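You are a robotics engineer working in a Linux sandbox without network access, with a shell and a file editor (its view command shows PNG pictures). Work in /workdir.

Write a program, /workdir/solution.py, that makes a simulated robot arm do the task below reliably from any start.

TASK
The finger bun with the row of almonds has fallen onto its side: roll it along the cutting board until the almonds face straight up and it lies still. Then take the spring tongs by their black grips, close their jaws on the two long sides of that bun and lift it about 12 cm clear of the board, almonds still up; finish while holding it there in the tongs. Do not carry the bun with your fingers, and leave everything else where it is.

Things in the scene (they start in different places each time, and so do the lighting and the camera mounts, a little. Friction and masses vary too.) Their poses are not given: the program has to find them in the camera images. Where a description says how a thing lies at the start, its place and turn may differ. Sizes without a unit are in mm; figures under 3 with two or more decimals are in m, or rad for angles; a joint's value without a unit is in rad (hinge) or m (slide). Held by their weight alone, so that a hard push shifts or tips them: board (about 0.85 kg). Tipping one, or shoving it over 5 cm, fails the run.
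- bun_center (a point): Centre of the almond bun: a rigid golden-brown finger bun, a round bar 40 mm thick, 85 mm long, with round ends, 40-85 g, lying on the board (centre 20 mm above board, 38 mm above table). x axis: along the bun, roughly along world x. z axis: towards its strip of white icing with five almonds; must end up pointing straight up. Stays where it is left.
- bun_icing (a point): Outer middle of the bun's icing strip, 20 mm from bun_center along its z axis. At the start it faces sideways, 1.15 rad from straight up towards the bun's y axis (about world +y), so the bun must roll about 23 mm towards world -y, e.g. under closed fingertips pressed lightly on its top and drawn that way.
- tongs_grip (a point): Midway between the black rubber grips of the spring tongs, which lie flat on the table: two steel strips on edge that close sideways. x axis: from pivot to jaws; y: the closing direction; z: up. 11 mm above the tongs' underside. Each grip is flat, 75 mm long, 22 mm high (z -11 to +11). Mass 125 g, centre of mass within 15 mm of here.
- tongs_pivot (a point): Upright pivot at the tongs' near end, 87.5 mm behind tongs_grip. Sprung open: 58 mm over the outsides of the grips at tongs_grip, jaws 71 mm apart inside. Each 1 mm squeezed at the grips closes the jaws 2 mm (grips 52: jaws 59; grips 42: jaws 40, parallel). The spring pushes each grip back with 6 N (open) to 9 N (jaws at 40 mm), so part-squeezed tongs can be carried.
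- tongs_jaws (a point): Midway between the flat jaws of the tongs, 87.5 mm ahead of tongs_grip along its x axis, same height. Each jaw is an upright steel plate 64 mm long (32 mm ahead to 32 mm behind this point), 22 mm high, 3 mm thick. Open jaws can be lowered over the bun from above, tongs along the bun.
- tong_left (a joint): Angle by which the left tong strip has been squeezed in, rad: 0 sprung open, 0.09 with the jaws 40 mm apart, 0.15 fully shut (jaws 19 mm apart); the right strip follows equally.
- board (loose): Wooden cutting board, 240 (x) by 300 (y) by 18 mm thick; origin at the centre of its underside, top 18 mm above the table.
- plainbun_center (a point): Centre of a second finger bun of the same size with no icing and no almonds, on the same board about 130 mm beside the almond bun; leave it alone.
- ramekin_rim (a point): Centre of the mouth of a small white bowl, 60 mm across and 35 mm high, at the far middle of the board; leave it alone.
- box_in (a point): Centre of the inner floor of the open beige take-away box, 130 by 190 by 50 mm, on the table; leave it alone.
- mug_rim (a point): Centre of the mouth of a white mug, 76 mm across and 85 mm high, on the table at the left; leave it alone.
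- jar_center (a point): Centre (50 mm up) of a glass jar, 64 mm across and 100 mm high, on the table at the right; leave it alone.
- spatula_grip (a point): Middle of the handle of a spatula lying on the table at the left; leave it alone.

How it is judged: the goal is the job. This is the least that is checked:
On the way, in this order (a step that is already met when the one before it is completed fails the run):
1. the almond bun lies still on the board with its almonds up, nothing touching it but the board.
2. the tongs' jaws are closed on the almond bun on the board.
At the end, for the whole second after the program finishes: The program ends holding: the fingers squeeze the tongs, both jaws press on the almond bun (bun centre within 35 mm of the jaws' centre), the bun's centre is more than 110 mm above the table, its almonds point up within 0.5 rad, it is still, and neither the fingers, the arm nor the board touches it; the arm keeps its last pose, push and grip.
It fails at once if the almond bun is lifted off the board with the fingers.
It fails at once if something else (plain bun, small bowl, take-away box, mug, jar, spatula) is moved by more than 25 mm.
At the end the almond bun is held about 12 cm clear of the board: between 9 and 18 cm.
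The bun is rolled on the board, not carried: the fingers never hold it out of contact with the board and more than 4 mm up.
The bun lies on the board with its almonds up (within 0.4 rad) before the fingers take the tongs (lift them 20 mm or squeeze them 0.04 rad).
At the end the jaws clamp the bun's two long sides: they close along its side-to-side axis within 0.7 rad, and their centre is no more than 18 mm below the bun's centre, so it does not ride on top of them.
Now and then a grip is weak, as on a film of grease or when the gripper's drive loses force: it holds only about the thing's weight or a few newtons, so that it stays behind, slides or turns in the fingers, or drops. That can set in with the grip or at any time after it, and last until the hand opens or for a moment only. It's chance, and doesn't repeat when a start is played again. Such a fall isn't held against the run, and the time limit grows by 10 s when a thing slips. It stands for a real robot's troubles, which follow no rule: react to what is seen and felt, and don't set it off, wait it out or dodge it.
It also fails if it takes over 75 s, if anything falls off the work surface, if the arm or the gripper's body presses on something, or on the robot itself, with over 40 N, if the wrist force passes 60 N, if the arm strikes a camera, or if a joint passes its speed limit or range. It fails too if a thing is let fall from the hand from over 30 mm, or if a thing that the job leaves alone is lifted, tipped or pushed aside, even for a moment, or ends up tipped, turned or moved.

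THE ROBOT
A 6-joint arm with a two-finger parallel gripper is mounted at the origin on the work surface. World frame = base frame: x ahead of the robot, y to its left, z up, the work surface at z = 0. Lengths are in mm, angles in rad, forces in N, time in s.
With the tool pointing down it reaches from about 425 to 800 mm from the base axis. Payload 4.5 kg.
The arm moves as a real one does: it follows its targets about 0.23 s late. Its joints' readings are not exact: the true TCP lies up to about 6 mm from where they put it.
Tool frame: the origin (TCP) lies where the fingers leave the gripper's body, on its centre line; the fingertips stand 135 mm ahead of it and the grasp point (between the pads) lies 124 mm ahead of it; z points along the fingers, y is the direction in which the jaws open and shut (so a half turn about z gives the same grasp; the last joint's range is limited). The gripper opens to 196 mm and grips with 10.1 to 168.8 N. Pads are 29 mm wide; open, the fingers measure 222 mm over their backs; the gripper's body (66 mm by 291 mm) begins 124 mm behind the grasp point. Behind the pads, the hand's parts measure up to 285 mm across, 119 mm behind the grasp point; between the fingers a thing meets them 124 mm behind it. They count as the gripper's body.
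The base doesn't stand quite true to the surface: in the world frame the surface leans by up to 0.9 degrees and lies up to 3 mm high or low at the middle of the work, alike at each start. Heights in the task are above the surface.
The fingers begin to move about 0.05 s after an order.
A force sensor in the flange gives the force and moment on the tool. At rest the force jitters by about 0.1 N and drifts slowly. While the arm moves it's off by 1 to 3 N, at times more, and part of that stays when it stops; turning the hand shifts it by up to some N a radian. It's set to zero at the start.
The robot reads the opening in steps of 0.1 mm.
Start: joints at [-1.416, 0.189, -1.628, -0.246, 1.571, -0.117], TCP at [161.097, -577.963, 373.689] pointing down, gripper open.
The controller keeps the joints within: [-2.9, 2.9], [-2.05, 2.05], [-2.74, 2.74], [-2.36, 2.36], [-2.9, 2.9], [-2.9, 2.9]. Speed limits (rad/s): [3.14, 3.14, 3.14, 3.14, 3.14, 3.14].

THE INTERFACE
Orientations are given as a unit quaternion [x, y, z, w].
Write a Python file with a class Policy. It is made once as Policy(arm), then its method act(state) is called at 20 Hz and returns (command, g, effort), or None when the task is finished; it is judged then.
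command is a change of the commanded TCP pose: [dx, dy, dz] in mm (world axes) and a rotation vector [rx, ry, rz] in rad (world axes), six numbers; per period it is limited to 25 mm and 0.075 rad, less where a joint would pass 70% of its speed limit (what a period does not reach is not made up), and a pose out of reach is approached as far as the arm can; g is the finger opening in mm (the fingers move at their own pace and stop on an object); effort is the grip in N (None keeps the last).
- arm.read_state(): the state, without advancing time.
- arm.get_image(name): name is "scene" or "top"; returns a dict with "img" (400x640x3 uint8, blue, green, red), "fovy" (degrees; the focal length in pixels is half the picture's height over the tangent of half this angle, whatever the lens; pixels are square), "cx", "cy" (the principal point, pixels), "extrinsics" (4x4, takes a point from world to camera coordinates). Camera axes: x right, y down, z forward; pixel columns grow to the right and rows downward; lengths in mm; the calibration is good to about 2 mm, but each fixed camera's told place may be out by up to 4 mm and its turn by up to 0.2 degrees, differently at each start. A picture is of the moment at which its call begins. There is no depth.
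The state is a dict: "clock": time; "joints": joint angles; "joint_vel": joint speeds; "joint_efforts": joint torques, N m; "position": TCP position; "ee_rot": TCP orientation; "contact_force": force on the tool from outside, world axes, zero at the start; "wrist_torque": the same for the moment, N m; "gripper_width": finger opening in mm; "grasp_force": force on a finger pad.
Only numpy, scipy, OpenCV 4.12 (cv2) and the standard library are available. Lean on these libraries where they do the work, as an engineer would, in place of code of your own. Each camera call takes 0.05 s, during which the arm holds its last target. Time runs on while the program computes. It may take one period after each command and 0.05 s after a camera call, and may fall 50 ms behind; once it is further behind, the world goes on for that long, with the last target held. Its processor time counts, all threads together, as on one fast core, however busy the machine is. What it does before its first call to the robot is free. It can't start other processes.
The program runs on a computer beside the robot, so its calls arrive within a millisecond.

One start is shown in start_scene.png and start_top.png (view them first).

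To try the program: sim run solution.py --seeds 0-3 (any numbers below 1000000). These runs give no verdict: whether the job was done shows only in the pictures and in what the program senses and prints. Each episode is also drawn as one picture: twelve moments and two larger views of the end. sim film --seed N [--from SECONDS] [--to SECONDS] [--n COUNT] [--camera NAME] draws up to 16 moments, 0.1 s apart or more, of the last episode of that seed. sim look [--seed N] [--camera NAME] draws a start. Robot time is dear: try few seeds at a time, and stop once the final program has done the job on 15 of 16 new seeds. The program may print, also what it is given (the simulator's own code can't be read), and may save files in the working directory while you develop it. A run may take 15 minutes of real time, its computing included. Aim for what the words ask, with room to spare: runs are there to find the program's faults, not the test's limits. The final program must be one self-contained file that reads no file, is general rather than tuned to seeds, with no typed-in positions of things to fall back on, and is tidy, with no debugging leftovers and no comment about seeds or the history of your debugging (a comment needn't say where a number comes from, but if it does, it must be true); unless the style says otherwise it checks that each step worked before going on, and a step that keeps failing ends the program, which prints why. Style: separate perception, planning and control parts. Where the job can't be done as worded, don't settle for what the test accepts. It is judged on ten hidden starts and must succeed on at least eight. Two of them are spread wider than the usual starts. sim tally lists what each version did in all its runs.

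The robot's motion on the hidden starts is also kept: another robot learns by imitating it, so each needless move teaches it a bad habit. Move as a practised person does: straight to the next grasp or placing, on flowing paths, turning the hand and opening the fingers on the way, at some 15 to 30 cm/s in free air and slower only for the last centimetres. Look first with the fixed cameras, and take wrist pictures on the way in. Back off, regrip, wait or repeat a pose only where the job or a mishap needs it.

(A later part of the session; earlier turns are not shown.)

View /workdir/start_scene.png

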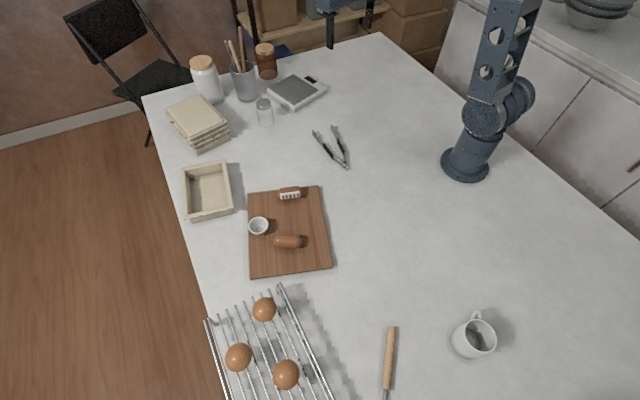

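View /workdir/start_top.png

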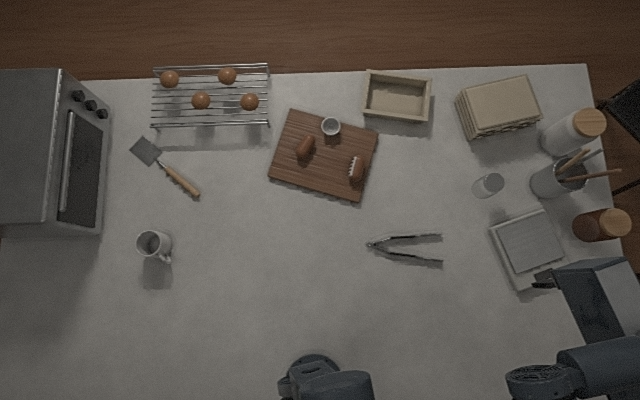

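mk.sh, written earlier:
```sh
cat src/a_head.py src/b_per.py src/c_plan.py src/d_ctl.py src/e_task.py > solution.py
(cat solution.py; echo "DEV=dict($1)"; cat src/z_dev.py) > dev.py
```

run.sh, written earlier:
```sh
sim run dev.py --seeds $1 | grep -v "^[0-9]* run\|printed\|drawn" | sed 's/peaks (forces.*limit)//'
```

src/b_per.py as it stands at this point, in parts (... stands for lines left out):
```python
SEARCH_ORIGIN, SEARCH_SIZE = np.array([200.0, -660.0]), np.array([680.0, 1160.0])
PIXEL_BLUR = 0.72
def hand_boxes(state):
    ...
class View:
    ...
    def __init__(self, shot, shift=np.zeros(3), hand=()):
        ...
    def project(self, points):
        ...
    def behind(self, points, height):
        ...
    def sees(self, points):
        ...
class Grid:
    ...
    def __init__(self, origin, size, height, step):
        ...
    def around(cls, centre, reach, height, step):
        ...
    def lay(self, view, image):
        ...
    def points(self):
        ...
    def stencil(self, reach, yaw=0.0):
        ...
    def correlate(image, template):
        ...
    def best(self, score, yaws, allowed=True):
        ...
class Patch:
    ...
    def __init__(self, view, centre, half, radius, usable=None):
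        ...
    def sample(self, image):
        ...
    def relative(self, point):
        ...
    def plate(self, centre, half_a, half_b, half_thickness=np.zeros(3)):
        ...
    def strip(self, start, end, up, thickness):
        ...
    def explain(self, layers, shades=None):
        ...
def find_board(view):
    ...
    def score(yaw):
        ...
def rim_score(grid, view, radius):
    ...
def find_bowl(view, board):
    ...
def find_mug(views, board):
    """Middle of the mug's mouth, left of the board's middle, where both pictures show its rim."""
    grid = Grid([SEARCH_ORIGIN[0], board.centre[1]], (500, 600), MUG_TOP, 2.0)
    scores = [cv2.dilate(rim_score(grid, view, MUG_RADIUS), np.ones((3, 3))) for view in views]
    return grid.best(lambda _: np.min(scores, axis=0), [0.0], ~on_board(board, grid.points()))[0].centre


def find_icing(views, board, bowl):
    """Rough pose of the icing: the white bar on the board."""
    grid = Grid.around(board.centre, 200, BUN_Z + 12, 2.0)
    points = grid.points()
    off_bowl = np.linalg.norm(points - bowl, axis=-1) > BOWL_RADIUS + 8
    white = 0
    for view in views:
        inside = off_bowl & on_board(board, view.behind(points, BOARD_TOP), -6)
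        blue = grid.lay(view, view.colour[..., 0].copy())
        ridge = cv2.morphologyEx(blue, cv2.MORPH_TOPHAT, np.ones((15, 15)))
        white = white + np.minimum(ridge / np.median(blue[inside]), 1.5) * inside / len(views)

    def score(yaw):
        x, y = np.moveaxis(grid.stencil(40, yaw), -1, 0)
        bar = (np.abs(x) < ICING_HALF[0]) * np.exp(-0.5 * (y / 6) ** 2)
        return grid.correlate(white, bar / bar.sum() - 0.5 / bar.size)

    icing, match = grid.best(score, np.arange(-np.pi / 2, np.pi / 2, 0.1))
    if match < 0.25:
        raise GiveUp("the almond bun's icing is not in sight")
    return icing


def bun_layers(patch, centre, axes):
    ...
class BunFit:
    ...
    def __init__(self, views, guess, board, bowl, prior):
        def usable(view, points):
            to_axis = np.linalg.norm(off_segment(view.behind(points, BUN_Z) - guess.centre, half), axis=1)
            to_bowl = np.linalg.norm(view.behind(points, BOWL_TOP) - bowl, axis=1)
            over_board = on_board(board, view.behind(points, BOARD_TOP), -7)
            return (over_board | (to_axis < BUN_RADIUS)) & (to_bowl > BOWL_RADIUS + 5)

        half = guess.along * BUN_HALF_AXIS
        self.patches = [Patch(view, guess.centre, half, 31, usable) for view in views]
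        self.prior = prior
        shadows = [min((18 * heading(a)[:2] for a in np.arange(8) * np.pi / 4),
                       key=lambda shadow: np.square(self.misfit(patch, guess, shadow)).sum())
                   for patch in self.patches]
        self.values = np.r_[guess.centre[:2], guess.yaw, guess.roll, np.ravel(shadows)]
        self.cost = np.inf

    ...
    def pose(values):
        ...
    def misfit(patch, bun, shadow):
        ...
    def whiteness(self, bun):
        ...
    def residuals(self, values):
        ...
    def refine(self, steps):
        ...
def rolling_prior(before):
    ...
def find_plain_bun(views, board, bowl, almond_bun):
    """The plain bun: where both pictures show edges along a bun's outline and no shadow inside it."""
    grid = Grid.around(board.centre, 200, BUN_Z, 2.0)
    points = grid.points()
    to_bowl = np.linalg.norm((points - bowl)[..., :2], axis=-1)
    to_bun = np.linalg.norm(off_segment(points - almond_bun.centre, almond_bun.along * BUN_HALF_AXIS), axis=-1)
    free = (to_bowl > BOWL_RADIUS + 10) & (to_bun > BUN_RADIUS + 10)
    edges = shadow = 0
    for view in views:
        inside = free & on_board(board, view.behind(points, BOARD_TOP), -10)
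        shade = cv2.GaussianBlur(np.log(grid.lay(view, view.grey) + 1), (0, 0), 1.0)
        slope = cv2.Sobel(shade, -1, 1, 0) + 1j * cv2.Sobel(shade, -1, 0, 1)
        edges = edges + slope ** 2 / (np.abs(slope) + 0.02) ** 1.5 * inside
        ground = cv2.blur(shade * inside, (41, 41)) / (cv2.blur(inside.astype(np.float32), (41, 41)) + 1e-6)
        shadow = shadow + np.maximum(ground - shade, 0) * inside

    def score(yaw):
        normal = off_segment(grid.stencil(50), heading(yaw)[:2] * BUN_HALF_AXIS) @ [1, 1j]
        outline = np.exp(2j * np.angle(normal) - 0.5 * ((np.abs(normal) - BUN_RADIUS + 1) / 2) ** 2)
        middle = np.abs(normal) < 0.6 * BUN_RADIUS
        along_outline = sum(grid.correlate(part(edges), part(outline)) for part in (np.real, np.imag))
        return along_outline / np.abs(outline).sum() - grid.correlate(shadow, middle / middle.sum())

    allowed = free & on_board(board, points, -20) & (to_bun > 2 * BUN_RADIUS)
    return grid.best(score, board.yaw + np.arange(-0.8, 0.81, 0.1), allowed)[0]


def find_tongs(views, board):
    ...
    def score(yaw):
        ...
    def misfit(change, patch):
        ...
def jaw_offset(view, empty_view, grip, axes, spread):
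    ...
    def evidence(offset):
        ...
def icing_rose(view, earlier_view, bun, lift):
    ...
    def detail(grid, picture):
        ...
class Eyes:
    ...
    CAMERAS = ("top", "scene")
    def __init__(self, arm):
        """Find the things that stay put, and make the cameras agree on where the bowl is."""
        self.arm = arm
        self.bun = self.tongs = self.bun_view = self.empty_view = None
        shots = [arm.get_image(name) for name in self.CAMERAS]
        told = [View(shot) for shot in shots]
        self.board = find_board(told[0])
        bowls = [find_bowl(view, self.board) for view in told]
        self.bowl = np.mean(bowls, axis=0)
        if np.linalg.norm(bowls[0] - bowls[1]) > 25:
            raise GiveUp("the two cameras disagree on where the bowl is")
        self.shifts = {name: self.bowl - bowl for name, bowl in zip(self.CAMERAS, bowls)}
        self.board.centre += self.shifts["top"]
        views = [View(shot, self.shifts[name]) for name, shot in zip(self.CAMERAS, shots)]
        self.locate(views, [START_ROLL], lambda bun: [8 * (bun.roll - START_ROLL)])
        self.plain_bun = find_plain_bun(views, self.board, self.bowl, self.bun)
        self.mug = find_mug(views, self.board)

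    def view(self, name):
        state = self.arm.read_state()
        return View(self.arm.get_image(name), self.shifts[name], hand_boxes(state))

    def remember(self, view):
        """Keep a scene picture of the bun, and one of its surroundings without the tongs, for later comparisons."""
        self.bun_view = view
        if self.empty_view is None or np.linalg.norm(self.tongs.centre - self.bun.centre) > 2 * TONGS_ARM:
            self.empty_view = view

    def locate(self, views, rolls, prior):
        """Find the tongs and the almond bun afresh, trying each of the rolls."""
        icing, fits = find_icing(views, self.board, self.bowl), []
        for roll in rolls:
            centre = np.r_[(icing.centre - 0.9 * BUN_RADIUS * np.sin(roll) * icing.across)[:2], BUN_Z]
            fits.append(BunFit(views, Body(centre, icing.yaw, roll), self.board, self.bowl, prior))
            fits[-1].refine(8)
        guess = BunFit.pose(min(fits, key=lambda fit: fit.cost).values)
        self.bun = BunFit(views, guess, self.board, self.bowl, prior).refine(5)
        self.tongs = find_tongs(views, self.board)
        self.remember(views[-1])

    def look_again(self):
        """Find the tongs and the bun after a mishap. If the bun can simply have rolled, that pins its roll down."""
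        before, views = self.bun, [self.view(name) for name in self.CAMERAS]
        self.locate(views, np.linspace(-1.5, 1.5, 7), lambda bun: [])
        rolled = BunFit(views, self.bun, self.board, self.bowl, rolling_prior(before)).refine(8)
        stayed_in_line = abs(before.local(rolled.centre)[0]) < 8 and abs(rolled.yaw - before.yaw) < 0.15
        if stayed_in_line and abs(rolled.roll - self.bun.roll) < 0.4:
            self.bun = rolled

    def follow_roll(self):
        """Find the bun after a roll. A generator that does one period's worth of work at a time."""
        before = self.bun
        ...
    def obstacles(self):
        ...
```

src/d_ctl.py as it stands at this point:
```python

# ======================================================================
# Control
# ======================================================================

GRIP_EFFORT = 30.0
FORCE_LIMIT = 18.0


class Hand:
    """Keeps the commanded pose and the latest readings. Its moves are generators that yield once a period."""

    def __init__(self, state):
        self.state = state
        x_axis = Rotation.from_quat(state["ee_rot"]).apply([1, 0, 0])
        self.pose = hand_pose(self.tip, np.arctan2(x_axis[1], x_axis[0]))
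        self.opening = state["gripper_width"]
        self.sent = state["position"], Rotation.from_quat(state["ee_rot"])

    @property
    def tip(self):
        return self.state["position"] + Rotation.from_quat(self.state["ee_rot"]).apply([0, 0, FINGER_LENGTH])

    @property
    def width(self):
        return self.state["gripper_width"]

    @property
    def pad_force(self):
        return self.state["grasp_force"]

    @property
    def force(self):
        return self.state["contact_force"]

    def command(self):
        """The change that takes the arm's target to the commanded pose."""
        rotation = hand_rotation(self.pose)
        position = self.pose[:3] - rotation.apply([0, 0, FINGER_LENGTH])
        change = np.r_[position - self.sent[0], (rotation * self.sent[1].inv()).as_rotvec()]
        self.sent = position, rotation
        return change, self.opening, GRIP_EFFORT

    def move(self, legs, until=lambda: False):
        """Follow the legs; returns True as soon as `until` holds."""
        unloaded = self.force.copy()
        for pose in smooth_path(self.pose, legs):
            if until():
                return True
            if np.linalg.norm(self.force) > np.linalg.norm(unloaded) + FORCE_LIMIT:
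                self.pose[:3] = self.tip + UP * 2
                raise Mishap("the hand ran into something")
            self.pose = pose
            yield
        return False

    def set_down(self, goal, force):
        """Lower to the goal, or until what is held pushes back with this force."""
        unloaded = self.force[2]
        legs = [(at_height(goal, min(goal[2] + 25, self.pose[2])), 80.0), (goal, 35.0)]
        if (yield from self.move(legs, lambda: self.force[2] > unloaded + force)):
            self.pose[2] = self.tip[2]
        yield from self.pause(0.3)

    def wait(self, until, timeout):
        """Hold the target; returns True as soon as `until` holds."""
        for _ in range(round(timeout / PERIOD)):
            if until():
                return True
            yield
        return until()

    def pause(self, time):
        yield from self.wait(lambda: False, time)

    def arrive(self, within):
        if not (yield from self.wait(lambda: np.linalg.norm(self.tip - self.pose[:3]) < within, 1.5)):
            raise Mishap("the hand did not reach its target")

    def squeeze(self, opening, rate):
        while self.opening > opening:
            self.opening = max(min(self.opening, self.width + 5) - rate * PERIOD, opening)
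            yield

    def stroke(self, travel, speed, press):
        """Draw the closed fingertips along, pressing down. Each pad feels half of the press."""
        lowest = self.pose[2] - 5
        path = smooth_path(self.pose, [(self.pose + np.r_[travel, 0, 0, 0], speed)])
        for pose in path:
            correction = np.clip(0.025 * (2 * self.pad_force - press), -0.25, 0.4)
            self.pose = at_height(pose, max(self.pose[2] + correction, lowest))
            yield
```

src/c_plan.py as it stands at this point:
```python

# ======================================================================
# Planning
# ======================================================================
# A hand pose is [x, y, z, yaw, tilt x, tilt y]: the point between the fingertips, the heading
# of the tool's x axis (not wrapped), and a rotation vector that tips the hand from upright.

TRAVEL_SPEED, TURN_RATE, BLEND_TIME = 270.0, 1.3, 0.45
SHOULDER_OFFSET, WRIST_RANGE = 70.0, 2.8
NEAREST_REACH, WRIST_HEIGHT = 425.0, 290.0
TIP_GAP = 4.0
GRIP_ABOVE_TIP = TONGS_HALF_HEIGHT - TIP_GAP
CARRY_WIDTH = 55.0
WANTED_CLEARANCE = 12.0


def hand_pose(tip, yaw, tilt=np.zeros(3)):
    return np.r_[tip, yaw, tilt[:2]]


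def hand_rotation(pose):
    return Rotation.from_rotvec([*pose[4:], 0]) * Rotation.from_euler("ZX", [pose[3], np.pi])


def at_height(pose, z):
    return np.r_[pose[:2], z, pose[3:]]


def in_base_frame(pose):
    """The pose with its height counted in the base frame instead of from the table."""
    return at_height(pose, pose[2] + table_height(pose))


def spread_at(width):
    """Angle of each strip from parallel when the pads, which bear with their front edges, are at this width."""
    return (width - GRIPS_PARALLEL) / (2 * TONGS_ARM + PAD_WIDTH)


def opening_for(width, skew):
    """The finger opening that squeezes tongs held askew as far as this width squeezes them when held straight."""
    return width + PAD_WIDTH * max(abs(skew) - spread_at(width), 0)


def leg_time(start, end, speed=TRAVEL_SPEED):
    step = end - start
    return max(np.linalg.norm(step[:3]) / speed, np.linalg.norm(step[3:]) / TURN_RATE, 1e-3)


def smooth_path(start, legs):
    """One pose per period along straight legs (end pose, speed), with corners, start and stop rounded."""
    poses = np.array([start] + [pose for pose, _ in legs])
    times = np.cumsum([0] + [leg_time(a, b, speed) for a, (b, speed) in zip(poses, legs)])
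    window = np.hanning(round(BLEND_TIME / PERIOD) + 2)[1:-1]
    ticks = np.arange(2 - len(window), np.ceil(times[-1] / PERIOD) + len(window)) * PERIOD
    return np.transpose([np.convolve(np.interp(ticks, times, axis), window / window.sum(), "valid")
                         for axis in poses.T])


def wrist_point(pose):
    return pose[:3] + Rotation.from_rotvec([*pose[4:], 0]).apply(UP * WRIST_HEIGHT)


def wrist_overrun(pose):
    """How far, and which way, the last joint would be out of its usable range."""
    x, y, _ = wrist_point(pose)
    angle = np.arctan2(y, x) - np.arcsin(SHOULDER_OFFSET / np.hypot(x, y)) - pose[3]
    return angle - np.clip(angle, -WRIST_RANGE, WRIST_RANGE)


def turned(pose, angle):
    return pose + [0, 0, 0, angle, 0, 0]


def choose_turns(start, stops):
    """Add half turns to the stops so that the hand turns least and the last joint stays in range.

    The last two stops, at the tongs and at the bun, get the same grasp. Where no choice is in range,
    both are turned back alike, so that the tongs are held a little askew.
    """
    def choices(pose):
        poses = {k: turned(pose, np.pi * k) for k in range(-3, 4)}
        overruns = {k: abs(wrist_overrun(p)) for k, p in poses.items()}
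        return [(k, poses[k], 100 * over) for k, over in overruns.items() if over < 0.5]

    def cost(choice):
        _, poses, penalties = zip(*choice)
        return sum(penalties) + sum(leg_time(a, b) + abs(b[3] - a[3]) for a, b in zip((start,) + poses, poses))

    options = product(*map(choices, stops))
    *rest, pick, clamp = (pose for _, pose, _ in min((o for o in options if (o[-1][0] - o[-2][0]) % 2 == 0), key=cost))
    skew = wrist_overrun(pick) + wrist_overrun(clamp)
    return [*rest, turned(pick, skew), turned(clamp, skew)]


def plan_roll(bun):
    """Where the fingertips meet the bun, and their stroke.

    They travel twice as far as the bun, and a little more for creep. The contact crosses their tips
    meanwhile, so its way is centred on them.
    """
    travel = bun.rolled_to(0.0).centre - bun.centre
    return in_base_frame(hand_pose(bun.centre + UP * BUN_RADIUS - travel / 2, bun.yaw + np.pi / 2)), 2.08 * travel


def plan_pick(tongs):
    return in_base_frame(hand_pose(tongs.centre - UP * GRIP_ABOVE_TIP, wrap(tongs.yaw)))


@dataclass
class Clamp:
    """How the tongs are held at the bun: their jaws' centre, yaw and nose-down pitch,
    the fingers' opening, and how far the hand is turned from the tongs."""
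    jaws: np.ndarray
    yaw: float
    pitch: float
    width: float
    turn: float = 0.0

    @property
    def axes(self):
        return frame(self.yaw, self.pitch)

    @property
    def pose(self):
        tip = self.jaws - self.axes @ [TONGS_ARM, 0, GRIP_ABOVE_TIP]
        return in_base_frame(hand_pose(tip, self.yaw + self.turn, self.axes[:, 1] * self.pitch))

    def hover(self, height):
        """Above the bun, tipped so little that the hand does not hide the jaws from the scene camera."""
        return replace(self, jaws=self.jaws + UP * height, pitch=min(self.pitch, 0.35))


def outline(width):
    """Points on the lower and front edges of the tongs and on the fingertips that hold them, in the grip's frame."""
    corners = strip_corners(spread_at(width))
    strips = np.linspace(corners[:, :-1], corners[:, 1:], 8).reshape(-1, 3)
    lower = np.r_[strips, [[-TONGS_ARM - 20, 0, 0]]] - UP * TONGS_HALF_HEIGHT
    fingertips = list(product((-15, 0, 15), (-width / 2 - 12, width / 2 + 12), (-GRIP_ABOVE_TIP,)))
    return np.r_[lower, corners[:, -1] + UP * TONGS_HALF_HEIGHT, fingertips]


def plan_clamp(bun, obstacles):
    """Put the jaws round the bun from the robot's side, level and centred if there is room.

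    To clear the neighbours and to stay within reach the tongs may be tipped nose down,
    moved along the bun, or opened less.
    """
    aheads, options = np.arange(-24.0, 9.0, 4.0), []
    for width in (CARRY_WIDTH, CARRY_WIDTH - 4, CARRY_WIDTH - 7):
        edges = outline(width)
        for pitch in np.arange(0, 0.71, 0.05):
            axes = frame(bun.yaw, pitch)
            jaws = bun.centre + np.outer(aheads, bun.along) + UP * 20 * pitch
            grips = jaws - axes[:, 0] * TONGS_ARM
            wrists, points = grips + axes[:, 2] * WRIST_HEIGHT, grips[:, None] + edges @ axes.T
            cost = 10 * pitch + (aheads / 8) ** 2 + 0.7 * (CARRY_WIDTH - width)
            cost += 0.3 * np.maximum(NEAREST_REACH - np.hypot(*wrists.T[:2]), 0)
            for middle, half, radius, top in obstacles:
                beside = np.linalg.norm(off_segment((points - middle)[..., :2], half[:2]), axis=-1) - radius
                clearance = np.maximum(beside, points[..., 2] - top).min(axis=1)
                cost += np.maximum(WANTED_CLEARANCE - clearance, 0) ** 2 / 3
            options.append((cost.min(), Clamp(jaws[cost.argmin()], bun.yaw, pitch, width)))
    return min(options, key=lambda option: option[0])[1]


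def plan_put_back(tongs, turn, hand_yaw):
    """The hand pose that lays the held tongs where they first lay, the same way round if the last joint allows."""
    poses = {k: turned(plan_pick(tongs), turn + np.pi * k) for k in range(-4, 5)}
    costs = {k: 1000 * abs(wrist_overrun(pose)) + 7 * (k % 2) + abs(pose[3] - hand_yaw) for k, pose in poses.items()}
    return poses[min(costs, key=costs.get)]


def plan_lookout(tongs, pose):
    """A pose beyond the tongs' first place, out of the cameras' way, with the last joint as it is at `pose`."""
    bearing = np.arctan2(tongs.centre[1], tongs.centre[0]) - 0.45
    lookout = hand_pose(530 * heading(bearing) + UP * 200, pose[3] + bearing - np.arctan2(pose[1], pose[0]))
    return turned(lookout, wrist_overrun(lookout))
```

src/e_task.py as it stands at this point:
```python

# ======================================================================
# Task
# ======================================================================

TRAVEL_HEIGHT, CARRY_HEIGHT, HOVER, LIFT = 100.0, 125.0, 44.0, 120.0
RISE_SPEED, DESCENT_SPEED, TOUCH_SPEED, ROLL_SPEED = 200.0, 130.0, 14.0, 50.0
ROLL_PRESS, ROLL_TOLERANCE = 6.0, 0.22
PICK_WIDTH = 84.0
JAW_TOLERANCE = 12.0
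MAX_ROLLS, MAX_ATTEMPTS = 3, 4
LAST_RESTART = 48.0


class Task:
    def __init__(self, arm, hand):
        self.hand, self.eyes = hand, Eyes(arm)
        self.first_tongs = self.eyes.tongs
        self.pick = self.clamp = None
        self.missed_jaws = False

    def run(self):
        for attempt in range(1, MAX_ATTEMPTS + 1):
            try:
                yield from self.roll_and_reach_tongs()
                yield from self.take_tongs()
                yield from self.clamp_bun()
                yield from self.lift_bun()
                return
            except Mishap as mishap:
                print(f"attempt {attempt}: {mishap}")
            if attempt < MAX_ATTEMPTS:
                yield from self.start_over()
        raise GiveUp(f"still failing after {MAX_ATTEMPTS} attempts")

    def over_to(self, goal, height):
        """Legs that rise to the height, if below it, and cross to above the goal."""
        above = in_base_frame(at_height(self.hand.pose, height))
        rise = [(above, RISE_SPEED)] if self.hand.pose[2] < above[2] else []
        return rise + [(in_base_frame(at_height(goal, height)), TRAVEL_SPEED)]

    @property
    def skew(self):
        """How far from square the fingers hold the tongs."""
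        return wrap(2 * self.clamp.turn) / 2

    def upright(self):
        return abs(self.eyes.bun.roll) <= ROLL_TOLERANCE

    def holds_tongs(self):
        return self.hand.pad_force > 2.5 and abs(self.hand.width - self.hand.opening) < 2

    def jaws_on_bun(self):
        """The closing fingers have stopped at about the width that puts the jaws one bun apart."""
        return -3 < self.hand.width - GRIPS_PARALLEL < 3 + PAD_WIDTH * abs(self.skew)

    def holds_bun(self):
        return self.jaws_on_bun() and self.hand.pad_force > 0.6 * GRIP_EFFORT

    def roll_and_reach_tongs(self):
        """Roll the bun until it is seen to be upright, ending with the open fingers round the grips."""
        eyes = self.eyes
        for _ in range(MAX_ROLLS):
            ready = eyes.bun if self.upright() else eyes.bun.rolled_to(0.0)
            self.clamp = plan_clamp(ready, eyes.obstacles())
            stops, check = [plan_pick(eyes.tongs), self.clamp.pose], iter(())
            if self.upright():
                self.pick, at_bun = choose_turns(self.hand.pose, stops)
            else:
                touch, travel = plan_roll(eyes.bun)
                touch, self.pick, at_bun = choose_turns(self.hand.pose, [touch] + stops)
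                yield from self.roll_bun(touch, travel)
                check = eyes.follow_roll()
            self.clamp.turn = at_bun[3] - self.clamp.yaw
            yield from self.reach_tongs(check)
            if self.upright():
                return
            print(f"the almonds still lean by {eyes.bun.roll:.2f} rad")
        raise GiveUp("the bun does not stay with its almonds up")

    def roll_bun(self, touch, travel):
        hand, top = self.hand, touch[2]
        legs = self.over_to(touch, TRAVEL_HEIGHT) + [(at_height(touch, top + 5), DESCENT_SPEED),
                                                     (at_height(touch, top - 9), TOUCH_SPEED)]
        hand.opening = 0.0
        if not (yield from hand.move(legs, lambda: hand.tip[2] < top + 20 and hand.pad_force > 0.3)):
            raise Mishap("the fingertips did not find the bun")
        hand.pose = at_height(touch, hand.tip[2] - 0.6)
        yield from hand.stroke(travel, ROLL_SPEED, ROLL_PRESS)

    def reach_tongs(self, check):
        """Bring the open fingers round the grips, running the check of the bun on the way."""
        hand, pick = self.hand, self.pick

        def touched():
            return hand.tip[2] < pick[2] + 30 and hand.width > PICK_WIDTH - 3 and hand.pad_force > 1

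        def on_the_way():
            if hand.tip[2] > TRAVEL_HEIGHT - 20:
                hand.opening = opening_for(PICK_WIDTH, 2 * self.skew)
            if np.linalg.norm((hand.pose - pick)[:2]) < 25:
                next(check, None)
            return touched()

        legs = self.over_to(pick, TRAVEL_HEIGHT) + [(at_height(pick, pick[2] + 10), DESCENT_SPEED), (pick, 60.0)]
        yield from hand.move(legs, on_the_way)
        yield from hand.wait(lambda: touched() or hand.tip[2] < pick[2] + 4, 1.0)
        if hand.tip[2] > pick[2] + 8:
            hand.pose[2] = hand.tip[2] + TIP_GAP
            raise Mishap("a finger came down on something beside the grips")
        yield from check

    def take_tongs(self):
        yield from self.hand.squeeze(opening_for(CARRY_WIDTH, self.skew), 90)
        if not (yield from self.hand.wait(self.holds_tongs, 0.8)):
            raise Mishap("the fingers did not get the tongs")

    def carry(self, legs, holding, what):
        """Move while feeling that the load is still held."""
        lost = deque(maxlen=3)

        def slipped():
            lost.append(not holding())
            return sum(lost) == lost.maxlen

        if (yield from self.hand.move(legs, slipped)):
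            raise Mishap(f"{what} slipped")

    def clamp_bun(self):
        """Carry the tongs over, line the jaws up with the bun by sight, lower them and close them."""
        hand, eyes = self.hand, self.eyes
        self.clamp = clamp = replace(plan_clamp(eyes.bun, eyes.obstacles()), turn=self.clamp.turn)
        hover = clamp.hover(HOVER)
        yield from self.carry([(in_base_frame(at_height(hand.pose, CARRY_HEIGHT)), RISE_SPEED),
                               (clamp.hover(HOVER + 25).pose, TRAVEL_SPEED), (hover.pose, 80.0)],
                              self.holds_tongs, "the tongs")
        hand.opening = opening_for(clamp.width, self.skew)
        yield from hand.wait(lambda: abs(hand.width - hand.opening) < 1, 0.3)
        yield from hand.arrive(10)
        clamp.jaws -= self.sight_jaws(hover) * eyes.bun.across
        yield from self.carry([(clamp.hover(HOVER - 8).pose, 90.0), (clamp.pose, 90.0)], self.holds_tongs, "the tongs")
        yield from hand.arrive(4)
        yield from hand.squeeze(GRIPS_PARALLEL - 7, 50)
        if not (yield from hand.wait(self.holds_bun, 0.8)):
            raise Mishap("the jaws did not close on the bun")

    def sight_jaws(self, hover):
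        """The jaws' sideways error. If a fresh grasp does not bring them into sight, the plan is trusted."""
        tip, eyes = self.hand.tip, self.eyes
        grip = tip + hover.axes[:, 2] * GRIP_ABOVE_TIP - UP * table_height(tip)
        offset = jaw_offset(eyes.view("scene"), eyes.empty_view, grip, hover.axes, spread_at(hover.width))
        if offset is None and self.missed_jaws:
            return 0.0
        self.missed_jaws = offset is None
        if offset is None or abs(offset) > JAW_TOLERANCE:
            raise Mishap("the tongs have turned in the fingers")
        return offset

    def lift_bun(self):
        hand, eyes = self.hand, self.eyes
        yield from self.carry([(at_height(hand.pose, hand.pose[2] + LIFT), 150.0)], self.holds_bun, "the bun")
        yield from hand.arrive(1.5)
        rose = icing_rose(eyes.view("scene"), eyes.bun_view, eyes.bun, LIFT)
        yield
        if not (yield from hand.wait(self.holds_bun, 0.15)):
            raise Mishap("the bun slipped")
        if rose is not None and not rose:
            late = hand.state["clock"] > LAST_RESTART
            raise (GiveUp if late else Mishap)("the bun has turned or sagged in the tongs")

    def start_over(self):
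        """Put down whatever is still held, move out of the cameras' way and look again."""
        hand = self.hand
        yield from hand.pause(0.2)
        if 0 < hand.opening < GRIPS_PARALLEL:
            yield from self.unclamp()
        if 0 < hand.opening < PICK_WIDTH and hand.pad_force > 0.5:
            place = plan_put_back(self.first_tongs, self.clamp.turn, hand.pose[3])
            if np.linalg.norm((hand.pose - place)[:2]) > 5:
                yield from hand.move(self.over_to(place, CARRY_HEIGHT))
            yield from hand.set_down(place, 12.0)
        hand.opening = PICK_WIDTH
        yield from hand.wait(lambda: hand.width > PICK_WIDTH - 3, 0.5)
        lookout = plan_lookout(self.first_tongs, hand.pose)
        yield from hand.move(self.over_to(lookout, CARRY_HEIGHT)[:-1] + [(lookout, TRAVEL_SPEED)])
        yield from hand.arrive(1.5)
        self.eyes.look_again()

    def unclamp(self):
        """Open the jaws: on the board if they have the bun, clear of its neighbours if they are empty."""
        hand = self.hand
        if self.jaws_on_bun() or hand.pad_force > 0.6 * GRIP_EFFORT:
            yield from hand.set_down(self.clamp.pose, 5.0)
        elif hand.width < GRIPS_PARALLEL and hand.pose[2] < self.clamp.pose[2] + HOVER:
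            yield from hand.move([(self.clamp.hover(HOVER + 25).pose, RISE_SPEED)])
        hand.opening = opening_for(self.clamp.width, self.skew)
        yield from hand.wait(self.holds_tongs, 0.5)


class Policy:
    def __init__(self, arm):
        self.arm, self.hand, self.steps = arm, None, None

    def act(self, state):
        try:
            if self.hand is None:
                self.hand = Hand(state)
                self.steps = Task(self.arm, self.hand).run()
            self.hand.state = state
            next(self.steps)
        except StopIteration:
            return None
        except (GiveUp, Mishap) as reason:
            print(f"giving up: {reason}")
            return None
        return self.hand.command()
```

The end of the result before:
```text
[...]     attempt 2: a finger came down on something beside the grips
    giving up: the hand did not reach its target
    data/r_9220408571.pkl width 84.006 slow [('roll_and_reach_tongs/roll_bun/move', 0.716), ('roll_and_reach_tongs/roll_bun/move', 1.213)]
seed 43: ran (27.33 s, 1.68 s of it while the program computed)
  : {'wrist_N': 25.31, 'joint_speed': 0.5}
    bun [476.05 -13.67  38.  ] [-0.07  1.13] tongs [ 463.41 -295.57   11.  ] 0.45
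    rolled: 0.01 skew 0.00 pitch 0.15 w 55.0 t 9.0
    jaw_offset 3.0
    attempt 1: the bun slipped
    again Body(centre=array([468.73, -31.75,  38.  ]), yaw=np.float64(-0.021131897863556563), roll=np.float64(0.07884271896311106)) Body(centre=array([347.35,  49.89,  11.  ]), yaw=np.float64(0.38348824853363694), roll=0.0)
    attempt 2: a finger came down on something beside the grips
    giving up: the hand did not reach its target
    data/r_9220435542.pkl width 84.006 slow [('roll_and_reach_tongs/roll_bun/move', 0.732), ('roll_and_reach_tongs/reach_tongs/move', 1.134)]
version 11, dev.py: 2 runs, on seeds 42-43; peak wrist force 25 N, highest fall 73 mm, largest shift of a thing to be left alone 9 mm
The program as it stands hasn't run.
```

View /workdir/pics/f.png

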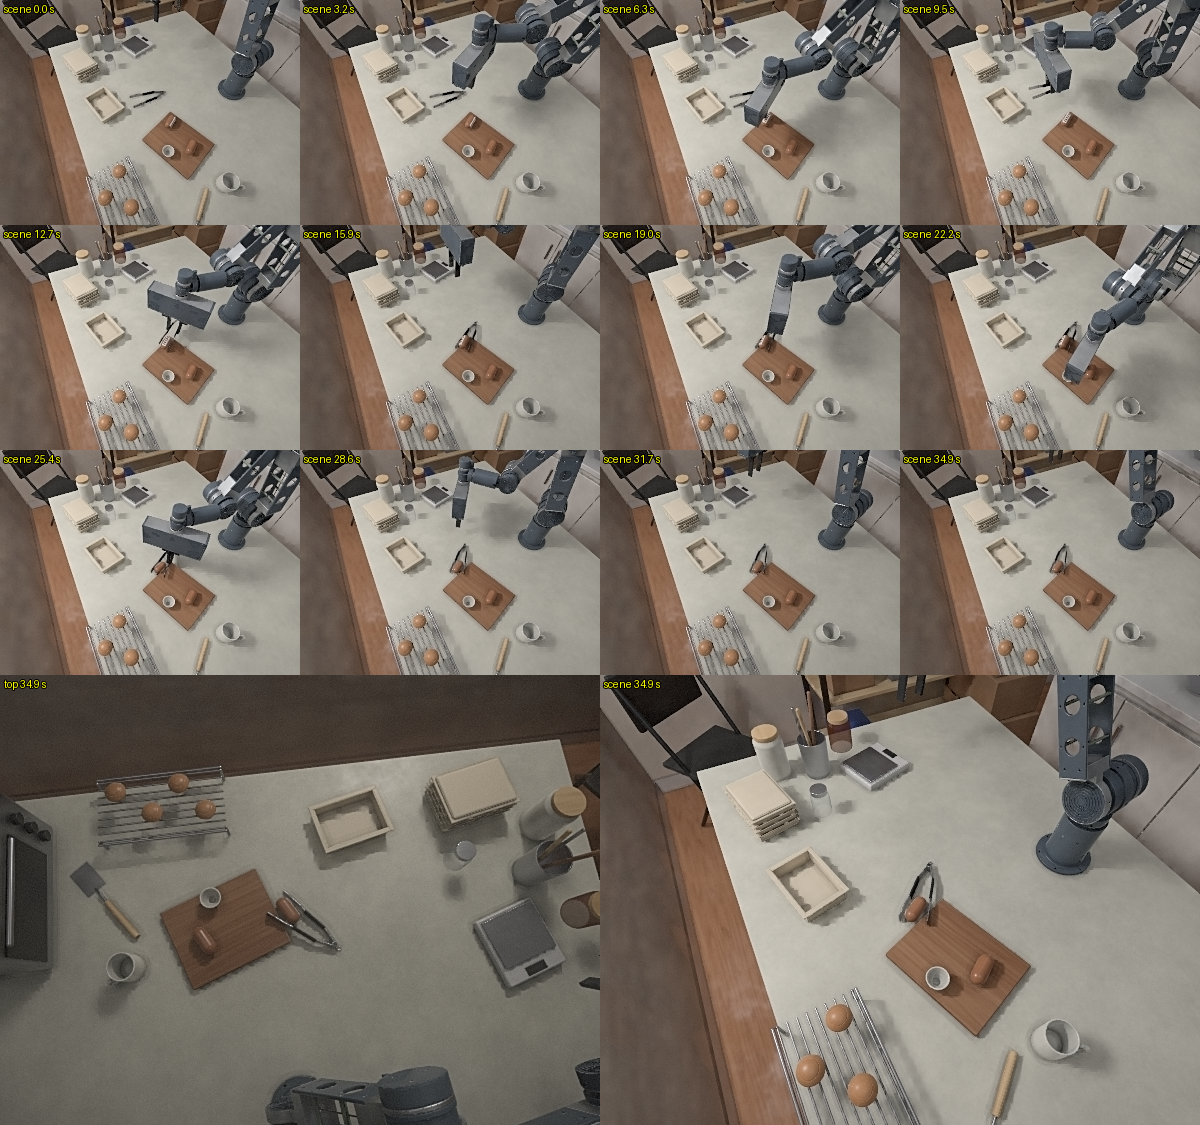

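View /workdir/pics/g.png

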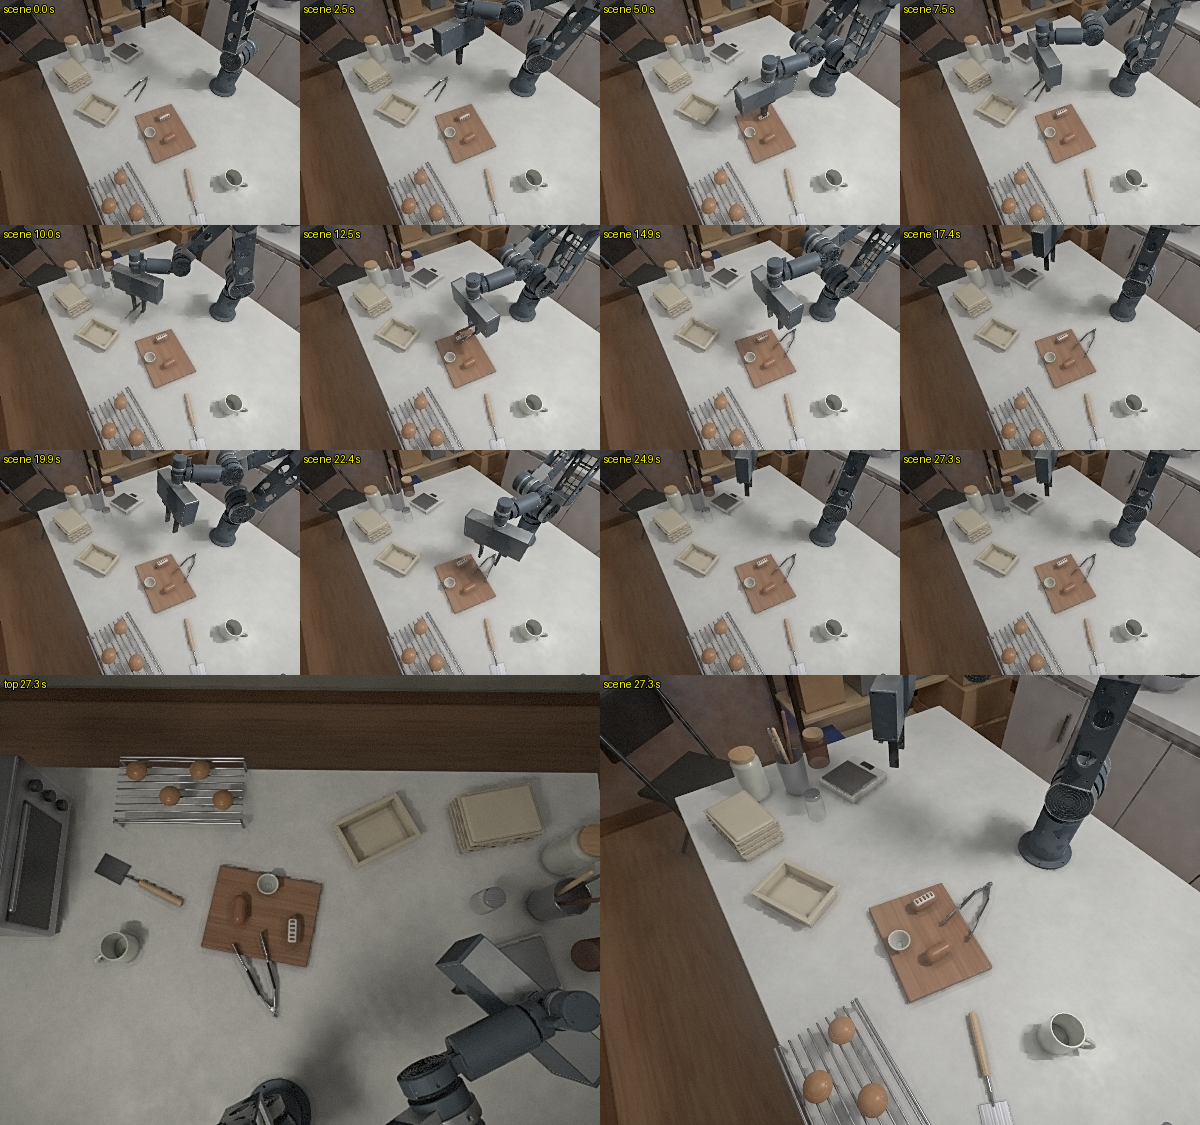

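```bash
cd /workdir; python3 - <<'E'
s=open('src/b_per.py').read()
s=s.replace('''def find_icing(views, board, bowl):
    """Rough pose of the icing: the white bar on the board."""''','''def find_icing(views, board, bowl, plain_bun):
    """Rough pose of the icing: the white bar on the board, away from the plain bun's gleam if that is known."""''')
s=s.replace('''    off_bowl = np.linalg.norm(points - bowl, axis=-1) > BOWL_RADIUS + 8
''','''    free = np.linalg.norm(points - bowl, axis=-1) > BOWL_RADIUS + 8
    if plain_bun:
        free &= plain_bun.to_axis(points) > BUN_RADIUS + 5
''').replace("inside = off_bowl & on_board","inside = free & on_board")
s=s.replace("find_icing(views, self.board, self.bowl), []","find_icing(views, self.board, self.bowl, self.plain_bun), []").replace("self.bun = self.tongs = self.bun_view","self.bun = self.plain_bun = self.tongs = self.bun_view")
s=s.replace("    to_bun = np.linalg.norm(off_segment(points - almond_bun.centre, almond_bun.along * BUN_HALF_AXIS), axis=-1)\n","    to_bun = almond_bun.to_axis(points)\n")
s=s.replace("            to_axis = np.linalg.norm(off_segment(view.behind(points, BUN_Z) - guess.centre, half), axis=1)\n","            to_axis = guess.to_axis(view.behind(points, BUN_Z))\n")
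s=s.replace('''        half = guess.along * BUN_HALF_AXIS
        self.patches = [Patch(view, guess.centre, half, 31''','''        self.patches = [Patch(view, guess.centre, guess.along * BUN_HALF_AXIS, 31''')
s=s.replace("if self.empty_view is None or np.linalg.norm(self.tongs.centre - self.bun.centre) > 2 * TONGS_ARM:","if self.empty_view is None or not self.tongs_at_bun():")
s=s.replace('''    def remember(self''','''    def tongs_at_bun(self):
        strips = strip_corners(TONGS_OPEN) @ frame(self.tongs.yaw).T + self.tongs.centre
        return self.bun.to_axis(strips).min() < BUN_RADIUS + 30

    def remember(self''')
s=s.replace('''            self.bun = rolled

''','''            self.bun = rolled
        if not on_board(self.board, self.bun.centre):
            raise GiveUp("the bun has left the board")

''')
open('src/b_per.py','w').write(s)
s=open('src/a_head.py').read()
s=s.replace('''    def rolled_to''','''    def to_axis(self, points):
        """Distances from a bun's axis."""
        return np.linalg.norm(off_segment(points - self.centre, self.along * BUN_HALF_AXIS), axis=-1)

    def rolled_to''')
open('src/a_head.py','w').write(s)

s=open('src/d_ctl.py').read()
s=s.replace("FORCE_LIMIT = 18.0","FORCE_LIMIT = 18.0\nMAX_STEP, MAX_TURN = 22.0, 0.072")
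a=s.index("        rotation = hand_rotation(self.pose)");b=s.index("    def move(")
s=s[:a]+'''        rotation = hand_rotation(self.pose)
        step = self.pose[:3] - rotation.apply([0, 0, FINGER_LENGTH]) - self.sent[0]
        turn = (rotation * self.sent[1].inv()).as_rotvec()
        share = 1 / max(1, np.linalg.norm(step) / MAX_STEP, np.linalg.norm(turn) / MAX_TURN)
        self.sent = self.sent[0] + share * step, Rotation.from_rotvec(share * turn) * self.sent[1]
        return share * np.r_[step, turn], self.opening, GRIP_EFFORT

'''+s[b:]
s=s.replace('''        self.sent = state["position"], Rotation.from_quat(state["ee_rot"])

''','''        self.sent = self.measured

    @property
    def measured(self):
        return self.state["position"], Rotation.from_quat(self.state["ee_rot"])

''',1)
s=s.replace('''        if not (yield from self.wait(lambda: np.linalg.norm(self.tip - self.pose[:3]) < within, 1.5)):
            raise Mishap("the hand did not reach its target")
''','''        """Wait for the arm to catch up. If it rests elsewhere, it has skipped part of a command: make that up."""
        for _ in range(2):
            if (yield from self.wait(lambda: np.linalg.norm(self.tip - self.pose[:3]) < within, 1.2)):
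                return
            if np.linalg.norm(self.force) > FORCE_LIMIT:
                break
            self.sent = self.measured
        raise Mishap("the hand did not reach its target")
''')
open('src/d_ctl.py','w').write(s)

s=open('src/c_plan.py').read()
s=s.replace('''def plan_pick(tongs):
''','''def plan_pick(tongs):
    if np.hypot(*tongs.centre[:2]) < ELBOW_REACH:
        raise GiveUp("the tongs lie too near the base to be taken")
''').replace("NEAREST_REACH, WRIST_HEIGHT = 425.0, 290.0","NEAREST_REACH, ELBOW_REACH, WRIST_HEIGHT = 425.0, 375.0, 290.0")
open('src/c_plan.py','w').write(s)

s=open('src/e_task.py').read()
s=s.replace('''            try:
                yield from self.roll_and_reach_tongs()''','''            try:
                if attempt > 1 and self.eyes.tongs_at_bun():
                    yield from self.clear_tongs()
                yield from self.roll_and_reach_tongs()''')
s=s.replace('''    def unclamp(self):''','''    def clear_tongs(self):
        """Tongs that fell at the bun may lie tilted or in its way: lay them back on the table first."""
        self.clamp = plan_clamp(self.eyes.bun, self.eyes.obstacles())
        stops = [plan_pick(self.eyes.tongs), plan_pick(self.first_tongs)]
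        self.pick, _ = choose_turns(self.hand.pose, stops)
        self.clamp.turn = self.pick[3] - self.eyes.tongs.yaw
        yield from self.reach_tongs(iter(()))
        yield from self.take_tongs()
        yield from self.start_over()

    def unclamp(self):''')
open('src/e_task.py','w').write(s)
E
sh mk.sh "drop='lift_bun',at=10,n=8,w=76"; sh run.sh 44; cp pics/$(ls -t pics | grep film | head -1) pics/f.png; sh run.sh 45;cp pics/$(ls -t pics | grep film | head -1) pics/g.png; sim tally | tail -2
```

View /workdir/pics/f.png

View /workdir/pics/g.png

```text
seed 44: ran (62.98 s, 3.78 s of it while the program computed)
  : {'wrist_N': 12.19, 'joint_speed': 0.29}
    bun [525.43  40.17  38.  ] [0.24 1.16] tongs [ 480.35 -252.8    11.  ] 5.19
    rolled: 0.02 skew 0.00 pitch 0.00 w 55.0 t 8.6
    jaw_offset 1.0
    attempt 1: the bun slipped
    again Body(centre=array([516.71,  31.67,  38.  ]), yaw=np.float64(0.287929781147911), roll=np.float64(-0.2189780984039577)) Body(centre=array([446.33,  -1.89,  29.  ]), yaw=np.float64(0.28171032107055494), roll=0.0)
    rolled: -0.22 skew 0.00 pitch 0.00 w 55.0 t 20.9
    again Body(centre=array([517.06,  30.6 ,  38.  ]), yaw=np.float64(0.28295595485210745), roll=np.float64(-0.1844516630955601)) Body(centre=array([ 483.76, -248.46,   11.  ]), yaw=np.float64(5.1405661746561195), roll=0.0)
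    rolled: -0.18 skew 0.00 pitch 0.00 w 55.0 t 32.1
    jaw_offset -1.0
    icing_rose False
    attempt 2: the bun has turned or sagged in the tongs
    again Body(centre=array([514.19,  40.4 ,  38.  ]), yaw=np.float64(0.31093068851284994), roll=np.float64(0.4999202287187491)) Body(centre=array([ 483.83, -250.59,   11.  ]), yaw=np.float64(5.2070850849830395), roll=0.0)
    rolled: 0.02 skew 0.00 pitch 0.00 w 55.0 t 55.9
    jaw_offset 0.0
    icing_rose False
    giving up: the bun has turned or sagged in the tongs
    data/r_9220748548.pkl width 41.535000000000004 slow [('roll_and_reach_tongs/roll_bun/move', 0.656), ('clear_tongs/reach_tongs/move', 1.047), ('roll_and_reach_tongs/reach_tongs/move', 1.044), ('roll_and_reach_tongs/roll_bun/move', 1.086)]
seed 45: ran (61.76 s, 3.86 s of it while the program computed)
  : {'wrist_N': 13.93, 'joint_speed': 0.45}
    bun [503.58  -8.6   38.  ] [0.48 1.11] tongs [ 552.93 -286.7    11.  ] 6.1
    rolled: 0.01 skew 0.00 pitch 0.00 w 55.0 t 8.3
    jaw_offset -4.0
    attempt 1: the bun slipped
    again Body(centre=array([505.18, -24.84,  38.  ]), yaw=np.float64(0.39502964898723997), roll=np.float64(-0.02684001002856401)) Body(centre=array([440.76, -59.98,  29.  ]), yaw=np.float64(0.31709146271214), roll=0.0)
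    rolled: -0.03 skew 0.00 pitch 0.00 w 55.0 t 20.2
    again Body(centre=array([505.28, -25.01,  38.  ]), yaw=np.float64(0.397165589577984), roll=np.float64(-0.04305431615408616)) Body(centre=array([ 538.98, -284.69,   11.  ]), yaw=np.float64(6.136569776274602), roll=0.0)
    rolled: -0.04 skew 0.00 pitch 0.00 w 55.0 t 31.5
    jaw_offset -5.0
    icing_rose False
    attempt 2: the bun has turned or sagged in the tongs
    again Body(centre=array([503.36, -20.04,  38.  ]), yaw=np.float64(0.38592119392902813), roll=np.float64(0.23168426988749505)) Body(centre=array([ 553.01, -285.9 ,   11.  ]), yaw=np.float64(6.105585187830725), roll=0.0)
    rolled: 0.01 skew 0.00 pitch 0.00 w 55.0 t 54.7
    jaw_offset -5.0
    icing_rose False
    giving up: the bun has turned or sagged in the tongs
    data/r_9220799107.pkl width 41.652 slow [('roll_and_reach_tongs/roll_bun/move', 0.691), ('clear_tongs/reach_tongs/move', 1.09), ('roll_and_reach_tongs/reach_tongs/move', 1.094), ('roll_and_reach_tongs/roll_bun/move', 1.04)]
version 12, dev.py: 2 runs, on seeds 44-45; peak wrist force 14 N, highest fall 31 mm, largest shift of a thing to be left alone 0 mm
The program as it stands hasn't run.
```

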